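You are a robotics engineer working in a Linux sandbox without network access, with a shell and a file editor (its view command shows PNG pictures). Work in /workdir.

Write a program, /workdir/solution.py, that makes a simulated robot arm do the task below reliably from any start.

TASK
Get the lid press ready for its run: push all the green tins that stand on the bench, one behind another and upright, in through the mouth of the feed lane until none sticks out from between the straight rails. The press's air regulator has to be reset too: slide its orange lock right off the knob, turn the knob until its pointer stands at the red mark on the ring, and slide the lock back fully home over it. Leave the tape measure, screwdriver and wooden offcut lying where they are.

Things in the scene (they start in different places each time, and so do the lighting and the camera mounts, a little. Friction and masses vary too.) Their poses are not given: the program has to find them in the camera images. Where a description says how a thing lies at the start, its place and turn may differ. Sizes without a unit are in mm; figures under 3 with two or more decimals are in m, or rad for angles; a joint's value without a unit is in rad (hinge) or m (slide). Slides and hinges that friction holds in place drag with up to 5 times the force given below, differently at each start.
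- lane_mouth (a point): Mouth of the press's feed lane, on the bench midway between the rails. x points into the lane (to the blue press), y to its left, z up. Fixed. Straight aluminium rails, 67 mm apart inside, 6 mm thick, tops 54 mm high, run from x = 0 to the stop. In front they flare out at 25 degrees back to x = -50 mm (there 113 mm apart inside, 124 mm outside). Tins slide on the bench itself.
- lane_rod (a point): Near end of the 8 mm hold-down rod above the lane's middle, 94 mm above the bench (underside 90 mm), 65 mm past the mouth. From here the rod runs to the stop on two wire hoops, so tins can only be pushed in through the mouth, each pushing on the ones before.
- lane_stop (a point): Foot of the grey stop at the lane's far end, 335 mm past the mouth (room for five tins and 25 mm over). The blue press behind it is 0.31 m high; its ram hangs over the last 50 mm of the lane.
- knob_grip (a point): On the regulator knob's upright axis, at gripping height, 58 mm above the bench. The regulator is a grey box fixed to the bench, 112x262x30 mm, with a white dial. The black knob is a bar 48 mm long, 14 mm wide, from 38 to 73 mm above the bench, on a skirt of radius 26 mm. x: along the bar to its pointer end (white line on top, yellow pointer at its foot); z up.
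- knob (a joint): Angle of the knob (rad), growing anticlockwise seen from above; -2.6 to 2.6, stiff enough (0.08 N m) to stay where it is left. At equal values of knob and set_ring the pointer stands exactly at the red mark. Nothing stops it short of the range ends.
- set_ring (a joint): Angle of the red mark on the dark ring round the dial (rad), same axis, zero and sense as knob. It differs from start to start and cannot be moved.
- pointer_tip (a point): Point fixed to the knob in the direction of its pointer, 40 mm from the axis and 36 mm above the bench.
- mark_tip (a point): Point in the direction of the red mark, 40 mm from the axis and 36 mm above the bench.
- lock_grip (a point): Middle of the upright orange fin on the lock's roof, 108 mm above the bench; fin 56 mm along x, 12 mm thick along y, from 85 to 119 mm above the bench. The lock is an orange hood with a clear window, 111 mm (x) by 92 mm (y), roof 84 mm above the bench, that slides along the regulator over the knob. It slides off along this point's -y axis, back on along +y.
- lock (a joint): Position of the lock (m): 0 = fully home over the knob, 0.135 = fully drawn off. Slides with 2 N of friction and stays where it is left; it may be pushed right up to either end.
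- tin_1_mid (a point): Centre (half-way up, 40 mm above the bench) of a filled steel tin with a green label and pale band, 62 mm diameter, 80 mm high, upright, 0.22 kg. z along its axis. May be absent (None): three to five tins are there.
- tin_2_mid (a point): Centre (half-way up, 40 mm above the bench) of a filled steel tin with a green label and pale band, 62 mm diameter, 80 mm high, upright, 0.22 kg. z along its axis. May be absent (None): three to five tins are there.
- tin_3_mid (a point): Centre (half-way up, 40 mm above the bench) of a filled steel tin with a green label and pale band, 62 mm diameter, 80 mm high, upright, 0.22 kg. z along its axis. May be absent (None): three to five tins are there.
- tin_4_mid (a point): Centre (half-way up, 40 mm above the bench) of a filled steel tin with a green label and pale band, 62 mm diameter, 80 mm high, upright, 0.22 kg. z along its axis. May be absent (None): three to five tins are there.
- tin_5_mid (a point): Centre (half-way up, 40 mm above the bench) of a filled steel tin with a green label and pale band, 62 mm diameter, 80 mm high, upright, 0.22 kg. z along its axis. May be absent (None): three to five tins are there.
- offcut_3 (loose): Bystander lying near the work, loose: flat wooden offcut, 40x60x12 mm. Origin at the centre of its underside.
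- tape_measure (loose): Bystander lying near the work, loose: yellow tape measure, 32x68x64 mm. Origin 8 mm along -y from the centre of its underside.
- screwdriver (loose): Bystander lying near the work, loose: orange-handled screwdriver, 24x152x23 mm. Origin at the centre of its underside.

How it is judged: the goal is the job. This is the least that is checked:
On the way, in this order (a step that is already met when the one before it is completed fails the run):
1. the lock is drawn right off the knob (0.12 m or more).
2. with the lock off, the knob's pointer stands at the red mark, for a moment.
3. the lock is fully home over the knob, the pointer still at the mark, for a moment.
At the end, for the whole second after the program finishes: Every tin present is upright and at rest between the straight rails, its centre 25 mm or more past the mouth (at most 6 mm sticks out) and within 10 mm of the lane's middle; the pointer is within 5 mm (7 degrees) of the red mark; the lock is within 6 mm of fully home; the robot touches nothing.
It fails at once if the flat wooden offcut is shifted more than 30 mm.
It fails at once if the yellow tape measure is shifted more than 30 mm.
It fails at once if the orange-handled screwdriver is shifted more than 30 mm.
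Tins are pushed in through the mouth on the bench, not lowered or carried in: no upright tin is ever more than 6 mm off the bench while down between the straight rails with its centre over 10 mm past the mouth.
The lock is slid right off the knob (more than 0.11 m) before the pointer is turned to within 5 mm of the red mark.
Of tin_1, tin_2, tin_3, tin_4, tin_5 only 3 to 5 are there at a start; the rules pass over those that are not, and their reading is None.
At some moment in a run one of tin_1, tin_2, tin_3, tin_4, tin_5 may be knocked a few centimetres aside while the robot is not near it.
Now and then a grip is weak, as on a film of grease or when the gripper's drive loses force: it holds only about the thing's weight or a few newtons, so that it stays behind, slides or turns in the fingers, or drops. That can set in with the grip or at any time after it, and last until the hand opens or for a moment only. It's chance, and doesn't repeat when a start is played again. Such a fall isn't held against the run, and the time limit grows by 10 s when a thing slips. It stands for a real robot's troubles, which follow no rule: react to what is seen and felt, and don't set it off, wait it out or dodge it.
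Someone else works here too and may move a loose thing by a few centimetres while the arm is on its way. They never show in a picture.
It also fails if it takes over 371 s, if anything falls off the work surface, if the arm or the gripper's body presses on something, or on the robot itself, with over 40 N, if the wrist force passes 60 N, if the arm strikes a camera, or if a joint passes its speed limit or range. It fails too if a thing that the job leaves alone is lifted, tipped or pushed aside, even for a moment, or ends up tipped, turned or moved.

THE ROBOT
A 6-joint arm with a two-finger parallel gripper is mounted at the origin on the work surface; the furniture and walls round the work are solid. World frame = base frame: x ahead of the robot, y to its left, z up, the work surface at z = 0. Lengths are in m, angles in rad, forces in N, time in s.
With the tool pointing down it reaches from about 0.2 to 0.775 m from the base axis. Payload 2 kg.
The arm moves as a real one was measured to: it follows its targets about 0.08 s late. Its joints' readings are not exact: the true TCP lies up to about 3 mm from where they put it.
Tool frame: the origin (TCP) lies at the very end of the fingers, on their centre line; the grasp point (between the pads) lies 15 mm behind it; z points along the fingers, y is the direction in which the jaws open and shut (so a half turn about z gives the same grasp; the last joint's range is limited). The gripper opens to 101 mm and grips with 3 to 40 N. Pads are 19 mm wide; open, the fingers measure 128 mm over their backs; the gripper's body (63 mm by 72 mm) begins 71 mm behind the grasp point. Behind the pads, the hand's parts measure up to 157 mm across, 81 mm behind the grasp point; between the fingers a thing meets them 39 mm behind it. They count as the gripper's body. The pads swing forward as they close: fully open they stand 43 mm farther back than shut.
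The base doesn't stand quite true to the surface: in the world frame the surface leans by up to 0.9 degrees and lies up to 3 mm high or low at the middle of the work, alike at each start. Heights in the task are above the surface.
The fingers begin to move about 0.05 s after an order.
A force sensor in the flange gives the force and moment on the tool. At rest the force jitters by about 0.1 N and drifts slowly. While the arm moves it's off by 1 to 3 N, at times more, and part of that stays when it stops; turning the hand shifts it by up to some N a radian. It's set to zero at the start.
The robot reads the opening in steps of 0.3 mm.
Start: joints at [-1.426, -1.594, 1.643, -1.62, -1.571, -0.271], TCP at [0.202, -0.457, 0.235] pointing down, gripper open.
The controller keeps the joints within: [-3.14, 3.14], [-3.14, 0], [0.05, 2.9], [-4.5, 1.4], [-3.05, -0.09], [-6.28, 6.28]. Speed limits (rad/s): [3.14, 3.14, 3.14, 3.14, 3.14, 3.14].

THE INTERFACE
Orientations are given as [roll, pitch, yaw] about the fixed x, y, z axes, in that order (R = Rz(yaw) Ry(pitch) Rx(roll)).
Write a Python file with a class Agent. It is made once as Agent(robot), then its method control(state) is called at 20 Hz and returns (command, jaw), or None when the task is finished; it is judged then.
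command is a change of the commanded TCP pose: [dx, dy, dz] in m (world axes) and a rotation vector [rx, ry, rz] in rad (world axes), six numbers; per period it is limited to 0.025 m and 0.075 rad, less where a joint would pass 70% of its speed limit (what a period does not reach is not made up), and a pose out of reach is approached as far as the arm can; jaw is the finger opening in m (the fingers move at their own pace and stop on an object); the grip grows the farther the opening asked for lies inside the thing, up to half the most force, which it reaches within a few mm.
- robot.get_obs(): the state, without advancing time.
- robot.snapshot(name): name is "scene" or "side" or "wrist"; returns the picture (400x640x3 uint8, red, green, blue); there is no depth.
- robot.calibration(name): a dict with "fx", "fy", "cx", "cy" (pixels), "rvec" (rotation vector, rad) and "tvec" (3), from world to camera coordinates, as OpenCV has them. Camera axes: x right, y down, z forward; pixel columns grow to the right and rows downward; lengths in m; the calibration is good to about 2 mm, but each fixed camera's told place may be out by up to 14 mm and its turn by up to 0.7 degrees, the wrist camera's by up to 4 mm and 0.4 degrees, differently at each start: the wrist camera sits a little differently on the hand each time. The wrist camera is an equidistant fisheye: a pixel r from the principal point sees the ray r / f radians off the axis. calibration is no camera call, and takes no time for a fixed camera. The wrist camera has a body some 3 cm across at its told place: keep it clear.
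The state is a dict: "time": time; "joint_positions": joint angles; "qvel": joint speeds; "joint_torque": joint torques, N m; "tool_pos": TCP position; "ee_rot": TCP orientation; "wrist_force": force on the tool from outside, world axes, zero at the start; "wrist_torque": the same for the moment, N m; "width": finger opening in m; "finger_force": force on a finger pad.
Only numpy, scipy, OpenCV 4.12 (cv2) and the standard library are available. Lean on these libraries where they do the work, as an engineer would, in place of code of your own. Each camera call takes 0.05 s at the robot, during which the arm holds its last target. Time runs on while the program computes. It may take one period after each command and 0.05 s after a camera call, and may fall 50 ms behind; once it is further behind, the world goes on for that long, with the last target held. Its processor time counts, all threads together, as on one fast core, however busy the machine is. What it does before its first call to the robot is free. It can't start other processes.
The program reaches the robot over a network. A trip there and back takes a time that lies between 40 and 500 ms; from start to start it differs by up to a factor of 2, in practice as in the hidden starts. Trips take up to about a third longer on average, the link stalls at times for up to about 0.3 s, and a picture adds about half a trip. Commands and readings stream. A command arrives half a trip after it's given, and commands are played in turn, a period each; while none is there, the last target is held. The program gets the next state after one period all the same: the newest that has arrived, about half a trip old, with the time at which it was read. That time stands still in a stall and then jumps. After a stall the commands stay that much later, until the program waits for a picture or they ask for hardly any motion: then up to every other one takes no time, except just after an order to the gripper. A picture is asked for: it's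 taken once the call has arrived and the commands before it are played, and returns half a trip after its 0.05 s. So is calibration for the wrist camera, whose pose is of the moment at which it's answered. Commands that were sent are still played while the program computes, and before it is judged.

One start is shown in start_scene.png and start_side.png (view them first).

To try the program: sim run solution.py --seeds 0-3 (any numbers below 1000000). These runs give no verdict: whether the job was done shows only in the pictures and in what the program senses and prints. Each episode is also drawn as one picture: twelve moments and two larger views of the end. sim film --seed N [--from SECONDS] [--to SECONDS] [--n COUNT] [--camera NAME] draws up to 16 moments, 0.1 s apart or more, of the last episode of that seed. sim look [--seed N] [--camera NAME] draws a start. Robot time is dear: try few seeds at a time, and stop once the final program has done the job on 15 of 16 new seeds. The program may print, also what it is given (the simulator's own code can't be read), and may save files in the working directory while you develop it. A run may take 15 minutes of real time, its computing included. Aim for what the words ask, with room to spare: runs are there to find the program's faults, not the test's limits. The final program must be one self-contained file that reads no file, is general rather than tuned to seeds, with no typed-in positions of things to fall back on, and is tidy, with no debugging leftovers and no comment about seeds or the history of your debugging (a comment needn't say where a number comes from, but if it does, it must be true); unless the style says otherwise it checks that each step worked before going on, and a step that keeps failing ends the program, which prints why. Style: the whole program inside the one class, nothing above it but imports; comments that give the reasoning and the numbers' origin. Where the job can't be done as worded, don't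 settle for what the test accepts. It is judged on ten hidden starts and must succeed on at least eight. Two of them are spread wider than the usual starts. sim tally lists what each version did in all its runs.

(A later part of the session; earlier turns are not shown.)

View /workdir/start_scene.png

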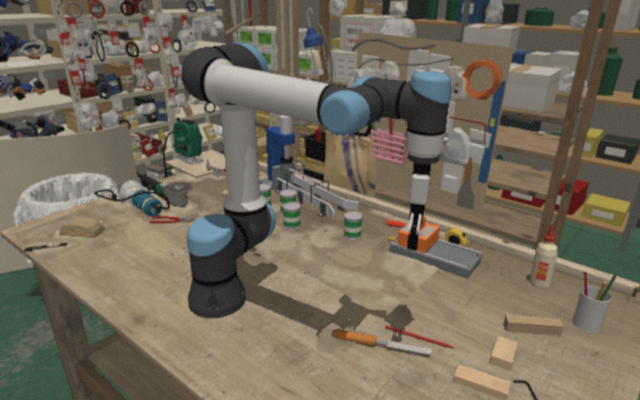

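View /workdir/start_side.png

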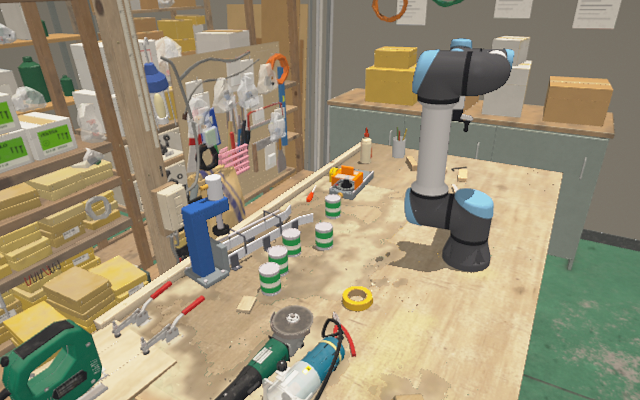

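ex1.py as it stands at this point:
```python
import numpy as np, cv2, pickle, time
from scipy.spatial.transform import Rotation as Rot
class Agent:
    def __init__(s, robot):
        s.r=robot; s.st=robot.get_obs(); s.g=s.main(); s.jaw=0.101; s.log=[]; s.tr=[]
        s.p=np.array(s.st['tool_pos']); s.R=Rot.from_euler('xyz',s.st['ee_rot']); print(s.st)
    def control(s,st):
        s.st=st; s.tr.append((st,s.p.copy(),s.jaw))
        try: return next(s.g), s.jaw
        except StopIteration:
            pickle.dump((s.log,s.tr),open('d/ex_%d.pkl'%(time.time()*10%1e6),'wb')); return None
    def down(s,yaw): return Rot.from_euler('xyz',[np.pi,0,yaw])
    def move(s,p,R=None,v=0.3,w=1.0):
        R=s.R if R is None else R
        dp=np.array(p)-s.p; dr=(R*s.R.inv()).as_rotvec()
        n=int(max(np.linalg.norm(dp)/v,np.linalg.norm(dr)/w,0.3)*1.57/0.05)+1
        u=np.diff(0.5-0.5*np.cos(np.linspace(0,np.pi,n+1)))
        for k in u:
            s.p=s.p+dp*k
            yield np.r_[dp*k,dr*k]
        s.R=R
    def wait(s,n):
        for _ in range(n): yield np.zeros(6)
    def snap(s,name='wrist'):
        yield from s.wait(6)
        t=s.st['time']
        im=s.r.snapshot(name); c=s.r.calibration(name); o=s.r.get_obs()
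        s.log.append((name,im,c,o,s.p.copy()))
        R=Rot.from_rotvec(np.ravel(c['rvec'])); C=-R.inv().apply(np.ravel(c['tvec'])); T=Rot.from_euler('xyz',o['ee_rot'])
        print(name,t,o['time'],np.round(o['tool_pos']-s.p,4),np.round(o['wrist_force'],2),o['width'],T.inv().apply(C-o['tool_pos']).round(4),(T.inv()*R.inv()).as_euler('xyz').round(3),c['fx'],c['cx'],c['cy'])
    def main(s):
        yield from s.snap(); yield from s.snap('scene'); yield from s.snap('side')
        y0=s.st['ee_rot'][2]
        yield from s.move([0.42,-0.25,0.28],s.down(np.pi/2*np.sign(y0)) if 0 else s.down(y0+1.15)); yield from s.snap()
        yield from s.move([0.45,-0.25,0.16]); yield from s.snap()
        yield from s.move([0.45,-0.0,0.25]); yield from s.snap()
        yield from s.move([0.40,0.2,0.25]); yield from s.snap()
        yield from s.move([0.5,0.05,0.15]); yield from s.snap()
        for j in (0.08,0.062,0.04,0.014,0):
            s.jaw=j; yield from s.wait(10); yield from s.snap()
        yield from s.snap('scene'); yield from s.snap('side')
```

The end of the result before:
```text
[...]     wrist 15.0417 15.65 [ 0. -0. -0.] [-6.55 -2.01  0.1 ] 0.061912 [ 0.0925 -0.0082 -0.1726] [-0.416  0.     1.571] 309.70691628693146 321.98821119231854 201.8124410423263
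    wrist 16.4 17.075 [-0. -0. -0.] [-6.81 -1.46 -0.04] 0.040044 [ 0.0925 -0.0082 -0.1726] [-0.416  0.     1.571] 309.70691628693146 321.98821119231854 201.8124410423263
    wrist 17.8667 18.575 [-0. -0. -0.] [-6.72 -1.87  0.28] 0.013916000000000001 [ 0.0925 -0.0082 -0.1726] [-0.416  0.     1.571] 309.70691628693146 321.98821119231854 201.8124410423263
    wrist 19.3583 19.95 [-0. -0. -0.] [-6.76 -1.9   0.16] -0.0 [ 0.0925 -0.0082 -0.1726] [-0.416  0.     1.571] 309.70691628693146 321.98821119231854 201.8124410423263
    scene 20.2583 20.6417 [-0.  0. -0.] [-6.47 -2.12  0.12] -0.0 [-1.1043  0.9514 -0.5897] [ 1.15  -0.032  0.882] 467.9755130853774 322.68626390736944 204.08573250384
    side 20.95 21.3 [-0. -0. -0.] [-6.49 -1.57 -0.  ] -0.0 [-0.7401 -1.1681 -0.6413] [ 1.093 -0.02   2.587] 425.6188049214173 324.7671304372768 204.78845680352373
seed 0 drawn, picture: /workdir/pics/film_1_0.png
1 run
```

```bash
cd /workdir; mv d/ex_*.pkl d/e0.pkl; python3 -c "
import cv2,numpy as np,pickle
L,T=pickle.load(open('d/e0.pkl','rb'))
I=[l[1][...,::-1] for l in L]
for i,m in enumerate(I): cv2.imwrite(f'd/e0_{i}.png',m)
cv2.imwrite('m.png',np.vstack([np.hstack([I[a],I[b]]) for a,b in [(3,4),(5,6),(7,9),(12,13)]]))"
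```

View /workdir/m.png

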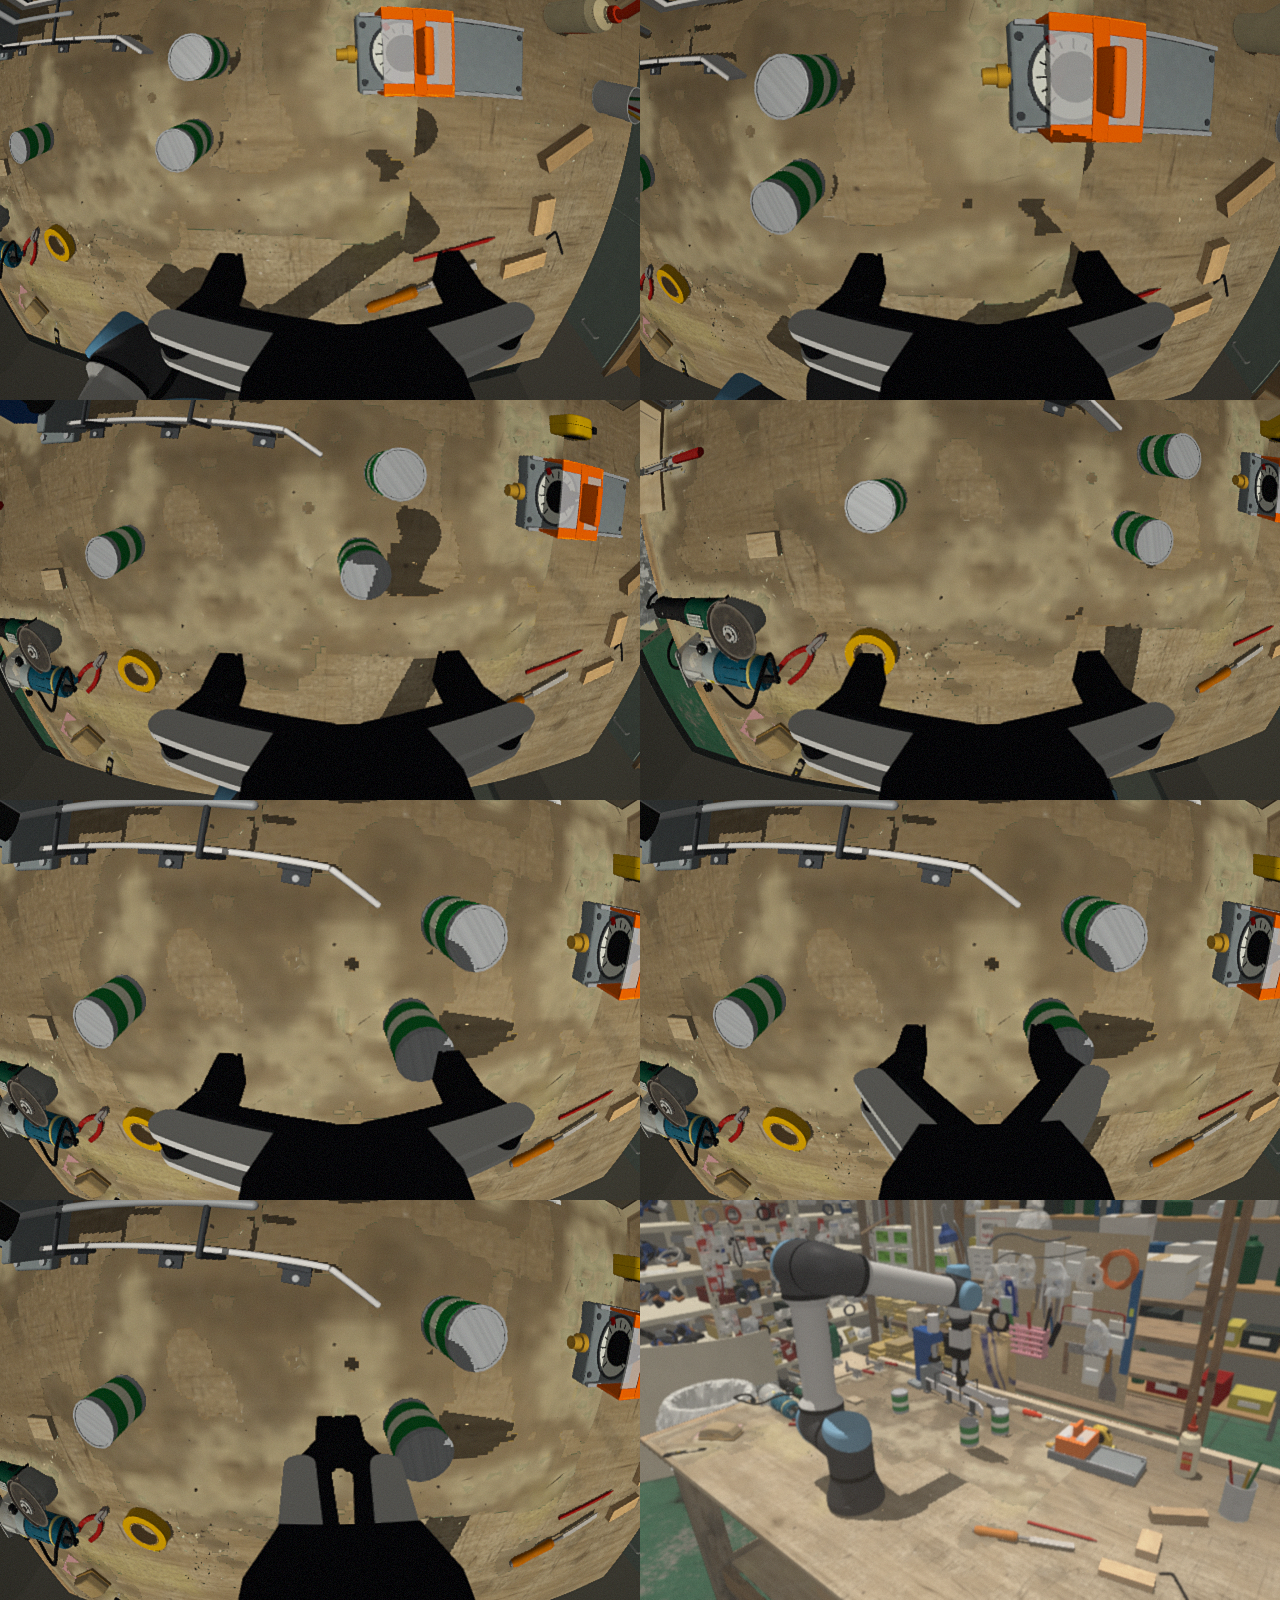

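```bash
cd /workdir; for s in 1 2 3 4 5 6 7 8 9 10 11 12 13 14 15 16; do sim look --seed $s --camera side; done >/dev/null; python3 -c "
import cv2,numpy as np
I=[cv2.resize(cv2.imread(f'pics/look_{i}.png')[140:340,160:420],None,fx=1.7,fy=1.7,interpolation=cv2.INTER_CUBIC) for i in range(10,26)]
cv2.imwrite('m.png',np.vstack([np.hstack(I[i:i+4]) for i in range(0,16,4)]))
a=cv2.resize(cv2.imread('d/e0_4.png')[0:160,320:600],None,fx=4,fy=4,interpolation=cv2.INTER_CUBIC)
b=cv2.resize(cv2.imread('d/e0_7.png')[0:190,240:520],None,fx=4,fy=4,interpolation=cv2.INTER_CUBIC)
cv2.imwrite('m2.png',np.vstack([a,b]))"
```

View /workdir/m.png

View /workdir/m2.png

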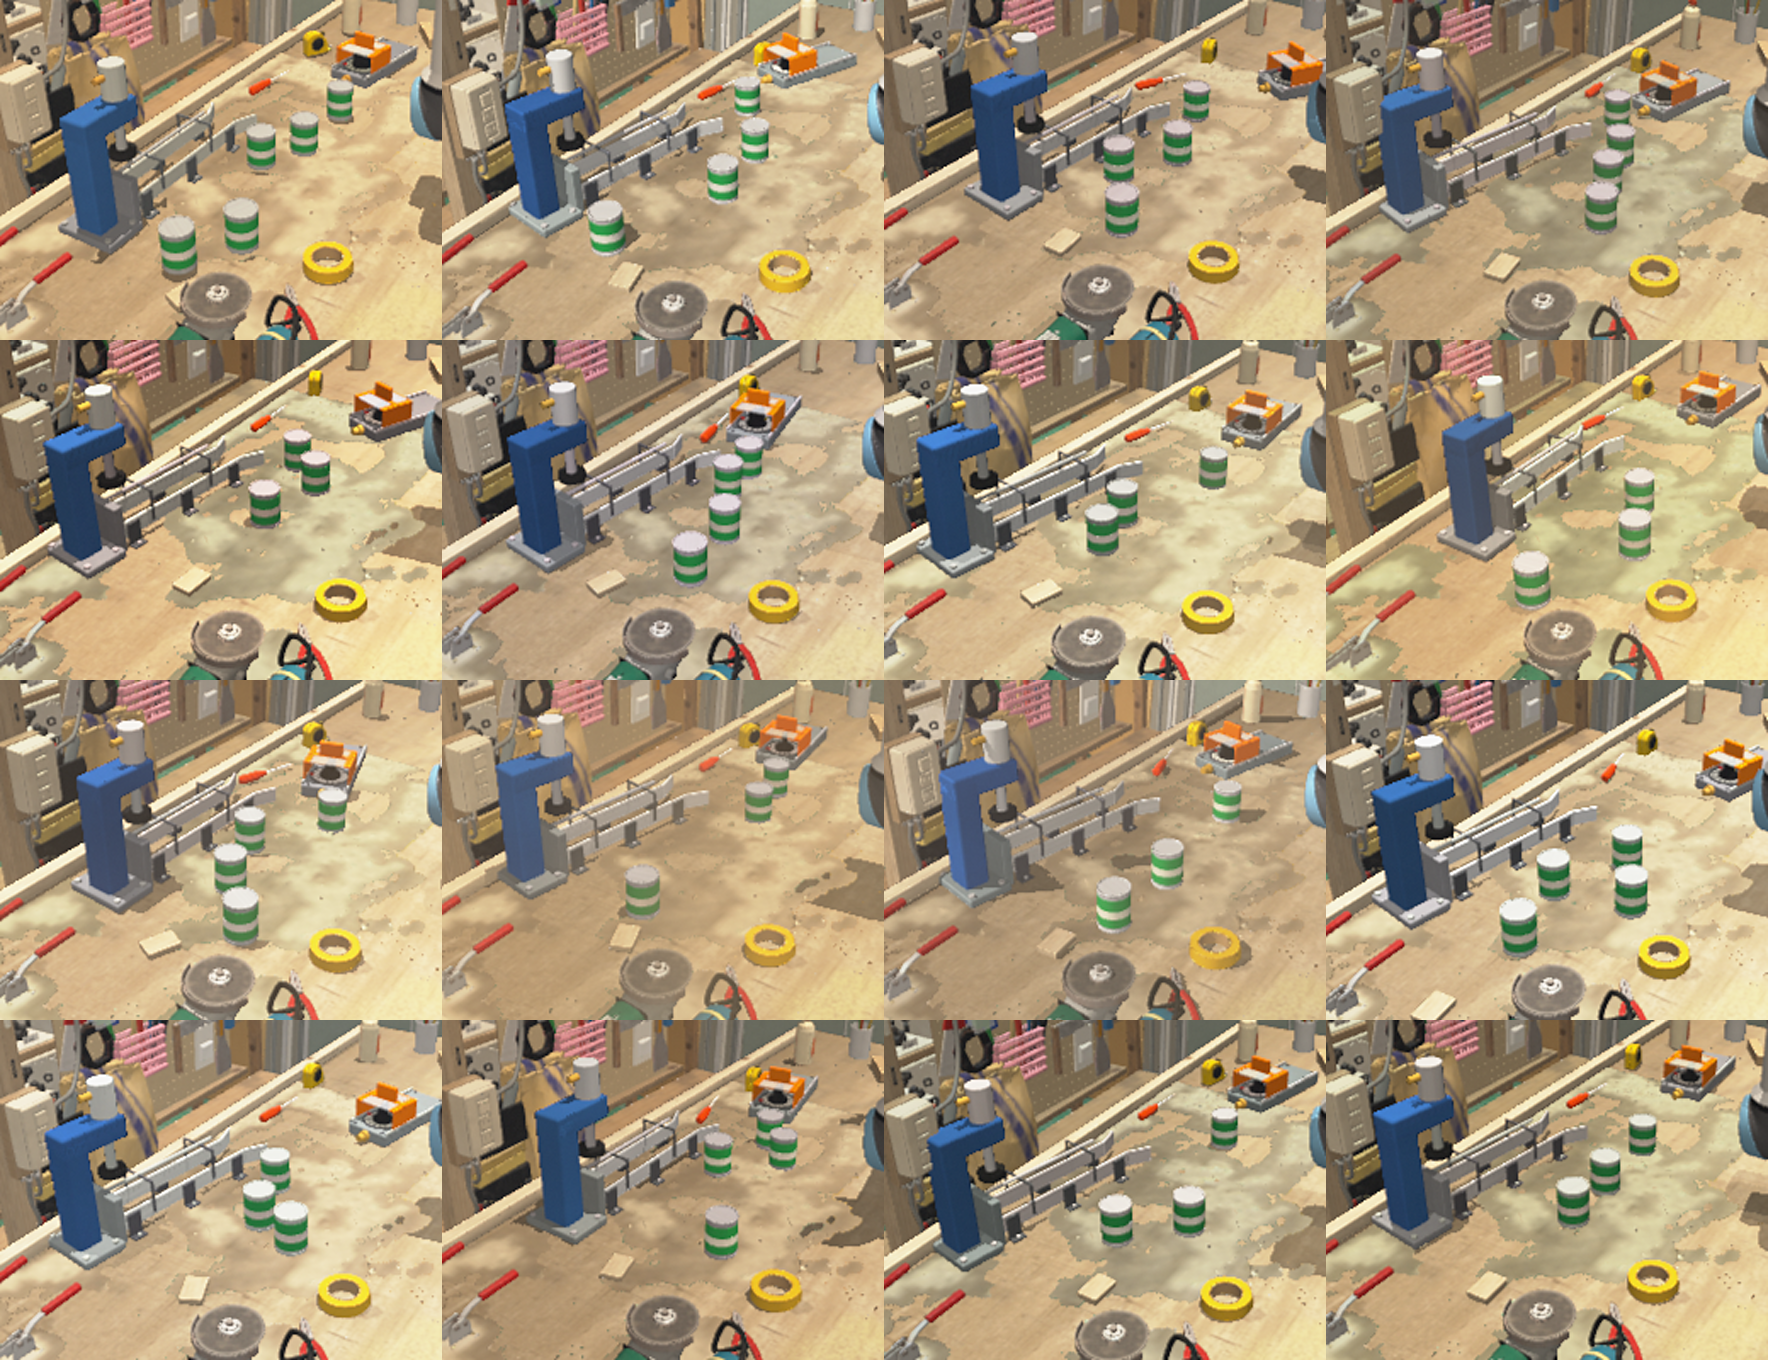

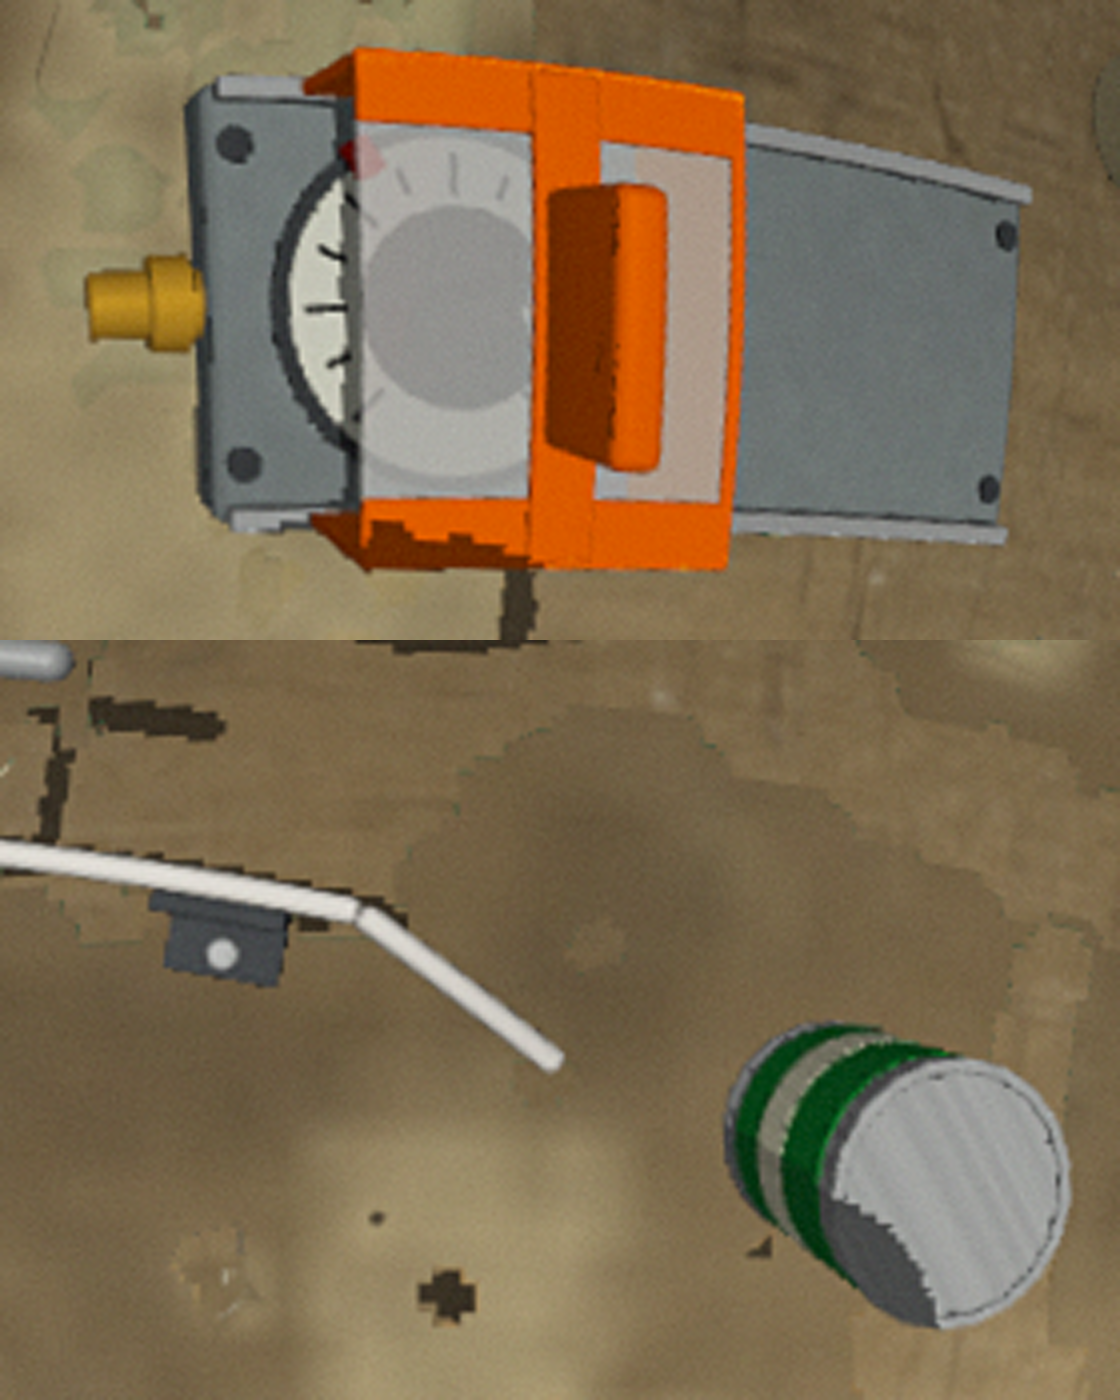

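```bash
cd /workdir; python3 - <<'E'
t=open('ex1.py').read()
t=t[:t.index('    def main')]+'''    def main(s):
        yield from s.move([0.50,-0.22,0.30],s.down(0)); yield from s.snap()
        yield from s.move([0.52,0.02,0.30]); yield from s.snap()
        yield from s.move([0.48,0.24,0.30]); yield from s.snap()
        yield from s.move([0.60,0.10,0.16]); yield from s.snap()
        yield from s.move([0.60,0.04,0.14],s.down(np.pi/2)); yield from s.snap()
        yield from s.move([0.55,-0.28,0.17]); yield from s.snap()
        yield from s.move([0.55,-0.22,0.17],s.down(0)); yield from s.snap()
        yield from s.move([0.55,-0.22,0.17],s.down(-np.pi/2)); yield from s.snap()
'''
t=t.replace("print(s.st)","").replace("        print(name,t","        print(o['joint_positions'].round(2),name,t").replace("time.time()*10%1e6","abs(s.log[0][2]['tvec'][0])*1e6")
open('ex2.py','w').write(t)
E
for s in 1 8 14; do sim run ex2.py --seeds $s; mv d/ex_*.pkl d/s$s.pkl; done
python3 -c "
import cv2,numpy as np,pickle
for s in (1,8,14):
  L,T=pickle.load(open(f'd/s{s}.pkl','rb'))
  I=[l[1][...,::-1] for l in L]
  cv2.imwrite(f'm{s}.png',np.vstack([np.hstack(I[a:a+2]) for a in range(0,8,2)]))"
```

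View /workdir/m1.png

View /workdir/m8.png

View /workdir/m14.png

```text
seed 1: ran (22.86 s)
  peaks (forces smoothed over 0.04 s; joint_speed as a share of its limit): {'wrist_N': 1.89, 'joint_speed': 0.33}
  printed:
    [-0.66 -1.48  1.35 -1.45 -1.57 -0.66] wrist 2.275 2.775 [0. 0. 0.] [ 1.26  4.4  -0.21] 0.10082 [ 0.0925 -0.0082 -0.1726] [-0.416  0.     1.571] 309.70691628693146 321.98821119231854 201.8124410423263
    [-0.22 -1.54  1.42 -1.45 -1.57 -0.22] wrist 4.3667 4.8583 [-0. -0. -0.] [ 1.07  4.19 -0.38] 0.10082 [ 0.0925 -0.0082 -0.1726] [-0.416  0.     1.571] 309.70691628693146 321.98821119231854 201.8124410423263
    [ 0.21 -1.5   1.38 -1.45 -1.57  0.21] wrist 6.3667 6.9 [-0.  0. -0.] [ 1.44  4.06 -0.06] 0.10082 [ 0.0925 -0.0082 -0.1726] [-0.416  0.     1.571] 309.70691628693146 321.98821119231854 201.8124410423263
    [-0.06 -1.31  1.52 -1.78 -1.57 -0.06] wrist 8.4333 8.9417 [ 0.  0. -0.] [1.01 4.61 0.43] 0.10082 [ 0.0925 -0.0082 -0.1726] [-0.416  0.     1.571] 309.70691628693146 321.98821119231854 201.8124410423263
    [-0.16 -1.32  1.58 -1.83 -1.57 -1.73] wrist 11.7417 12.2917 [ 0.  0. -0.] [-3.1   7.52 -0.03] 0.10082 [ 0.0925 -0.0082 -0.1726] [-0.416  0.     1.571] 309.70691628693146 321.98821119231854 201.8124410423263
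    [-0.69 -1.29  1.47 -1.75 -1.57 -2.26] wrist 14.3333 14.8417 [-0. -0. -0.] [-3.51  7.65  0.02] 0.10082 [ 0.0925 -0.0082 -0.1726] [-0.416  0.     1.571] 309.70691628693146 321.98821119231854 201.8124410423263
    [-0.61 -1.35  1.54 -1.76 -1.57 -0.61] wrist 17.6417 18.1667 [-0.  0. -0.] [1.61 4.17 0.02] 0.10082 [ 0.0925 -0.0082 -0.1726] [-0.416  0.     1.571] 309.70691628693146 321.98821119231854 201.8124410423263
    [-0.61 -1.35  1.54 -1.76 -1.57  0.96] wrist 20.9667 21.475 [-0.  0. -0.] [-1.17 -0.75 -0.01] 0.10082 [ 0.0925 -0.0082 -0.1726] [-0.416  0.     1.571] 309.70691628693146 321.98821119231854 201.8124410423263
seed 1 drawn, picture: /workdir/pics/film_2_1.png
1 run
seed 8: ran (22.75 s)
  peaks (forces smoothed over 0.04 s; joint_speed as a share of its limit): {'wrist_N': 0.91, 'joint_speed': 0.33}; upsets: ['tin_5 knocked at 16.1 s']
  printed:
    [-0.66 -1.48  1.35 -1.45 -1.57 -0.66] wrist 2.2 2.9 [-0.  0.  0.] [ 4.66  0.12 -0.51] 0.10082 [ 0.0925 -0.0082 -0.1726] [-0.416  0.     1.571] 309.70691628693146 321.98821119231854 201.8124410423263
    [-0.22 -1.54  1.42 -1.45 -1.57 -0.22] wrist 4.5083 4.9667 [-0. -0.  0.] [ 5.2  -0.04 -0.08] 0.10082 [ 0.0925 -0.0082 -0.1726] [-0.416  0.     1.571] 309.70691628693146 321.98821119231854 201.8124410423263
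    [ 0.21 -1.5   1.38 -1.45 -1.57  0.21] wrist 6.4667 6.925 [ 0. -0. -0.] [ 5.34 -0.43  0.01] 0.10082 [ 0.0925 -0.0082 -0.1726] [-0.416  0.     1.571] 309.70691628693146 321.98821119231854 201.8124410423263
    [-0.06 -1.31  1.52 -1.78 -1.57 -0.06] wrist 8.4833 8.9333 [ 0.  0. -0.] [4.72 0.32 0.41] 0.10082 [ 0.0925 -0.0082 -0.1726] [-0.416  0.     1.571] 309.70691628693146 321.98821119231854 201.8124410423263
    [-0.16 -1.32  1.58 -1.83 -1.57 -1.73] wrist 11.7667 12.225 [ 0. -0. -0.] [6.62 6.9  0.06] 0.10082 [ 0.0925 -0.0082 -0.1726] [-0.416  0.     1.571] 309.70691628693146 321.98821119231854 201.8124410423263
    [-0.69 -1.29  1.47 -1.75 -1.57 -2.26] wrist 14.2667 14.7333 [-0.  0. -0.] [ 6.73  6.79 -0.08] 0.10082 [ 0.0925 -0.0082 -0.1726] [-0.416  0.     1.571] 309.70691628693146 321.98821119231854 201.8124410423263
    [-0.61 -1.35  1.54 -1.76 -1.57 -0.61] wrist 17.5583 18.1 [-0.  0. -0.] [ 4.98 -0.   -0.34] 0.10082 [ 0.0925 -0.0082 -0.1726] [-0.416  0.     1.571] 309.70691628693146 321.98821119231854 201.8124410423263
    [-0.61 -1.35  1.54 -1.76 -1.57  0.96] wrist 20.8917 21.375 [-0. -0. -0.] [-1.41  1.37  0.12] 0.10082 [ 0.0925 -0.0082 -0.1726] [-0.416  0.     1.571] 309.70691628693146 321.98821119231854 201.8124410423263
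seed 8 drawn, picture: /workdir/pics/film_3_8.png
1 run
seed 14: ran (22.82 s)
  peaks (forces smoothed over 0.04 s; joint_speed as a share of its limit): {'wrist_N': 2.2, 'joint_speed': 0.33}
  printed:
    [-0.66 -1.48  1.35 -1.45 -1.57 -0.66] wrist 2.25 2.7667 [0. 0. 0.] [-0.36 -0.06 -0.41] 0.10082 [ 0.0925 -0.0082 -0.1726] [-0.416  0.     1.571] 309.70691628693146 321.98821119231854 201.8124410423263
    [-0.22 -1.54  1.42 -1.45 -1.57 -0.22] wrist 4.3917 4.925 [ 0. -0.  0.] [ 0.75 -0.23 -0.16] 0.10082 [ 0.0925 -0.0082 -0.1726] [-0.416  0.     1.571] 309.70691628693146 321.98821119231854 201.8124410423263
    [ 0.21 -1.5   1.38 -1.45 -1.57  0.21] wrist 6.4333 6.95 [-0.  0. -0.] [ 0.23  0.18 -0.58] 0.10082 [ 0.0925 -0.0082 -0.1726] [-0.416  0.     1.571] 309.70691628693146 321.98821119231854 201.8124410423263
    [-0.06 -1.31  1.52 -1.78 -1.57 -0.06] wrist 8.4917 8.9833 [ 0. -0. -0.] [0.31 0.82 0.26] 0.10082 [ 0.0925 -0.0082 -0.1726] [-0.416  0.     1.571] 309.70691628693146 321.98821119231854 201.8124410423263
    [-0.16 -1.32  1.58 -1.83 -1.57 -1.73] wrist 11.7917 12.2667 [-0. -0.  0.] [ 0.6   1.3  -0.35] 0.10082 [ 0.0925 -0.0082 -0.1726] [-0.416  0.     1.571] 309.70691628693146 321.98821119231854 201.8124410423263
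    [-0.69 -1.29  1.47 -1.75 -1.57 -2.26] wrist 14.3167 14.825 [0. 0. 0.] [ 0.88  1.3  -0.45] 0.10082 [ 0.0925 -0.0082 -0.1726] [-0.416  0.     1.571] 309.70691628693146 321.98821119231854 201.8124410423263
    [-0.61 -1.35  1.54 -1.76 -1.57 -0.61] wrist 17.6083 18.1167 [-0. -0. -0.] [-0.03 -0.15 -0.39] 0.10082 [ 0.0925 -0.0082 -0.1726] [-0.416  0.     1.571] 309.70691628693146 321.98821119231854 201.8124410423263
    [-0.61 -1.35  1.54 -1.76 -1.57  0.96] wrist 20.9 21.4333 [-0.  0. -0.] [ 0.13 -0.19  0.5 ] 0.10082 [ 0.0925 -0.0082 -0.1726] [-0.416  0.     1.571] 309.70691628693146 321.98821119231854 201.8124410423263
seed 14 drawn, picture: /workdir/pics/film_4_14.png
1 run
```

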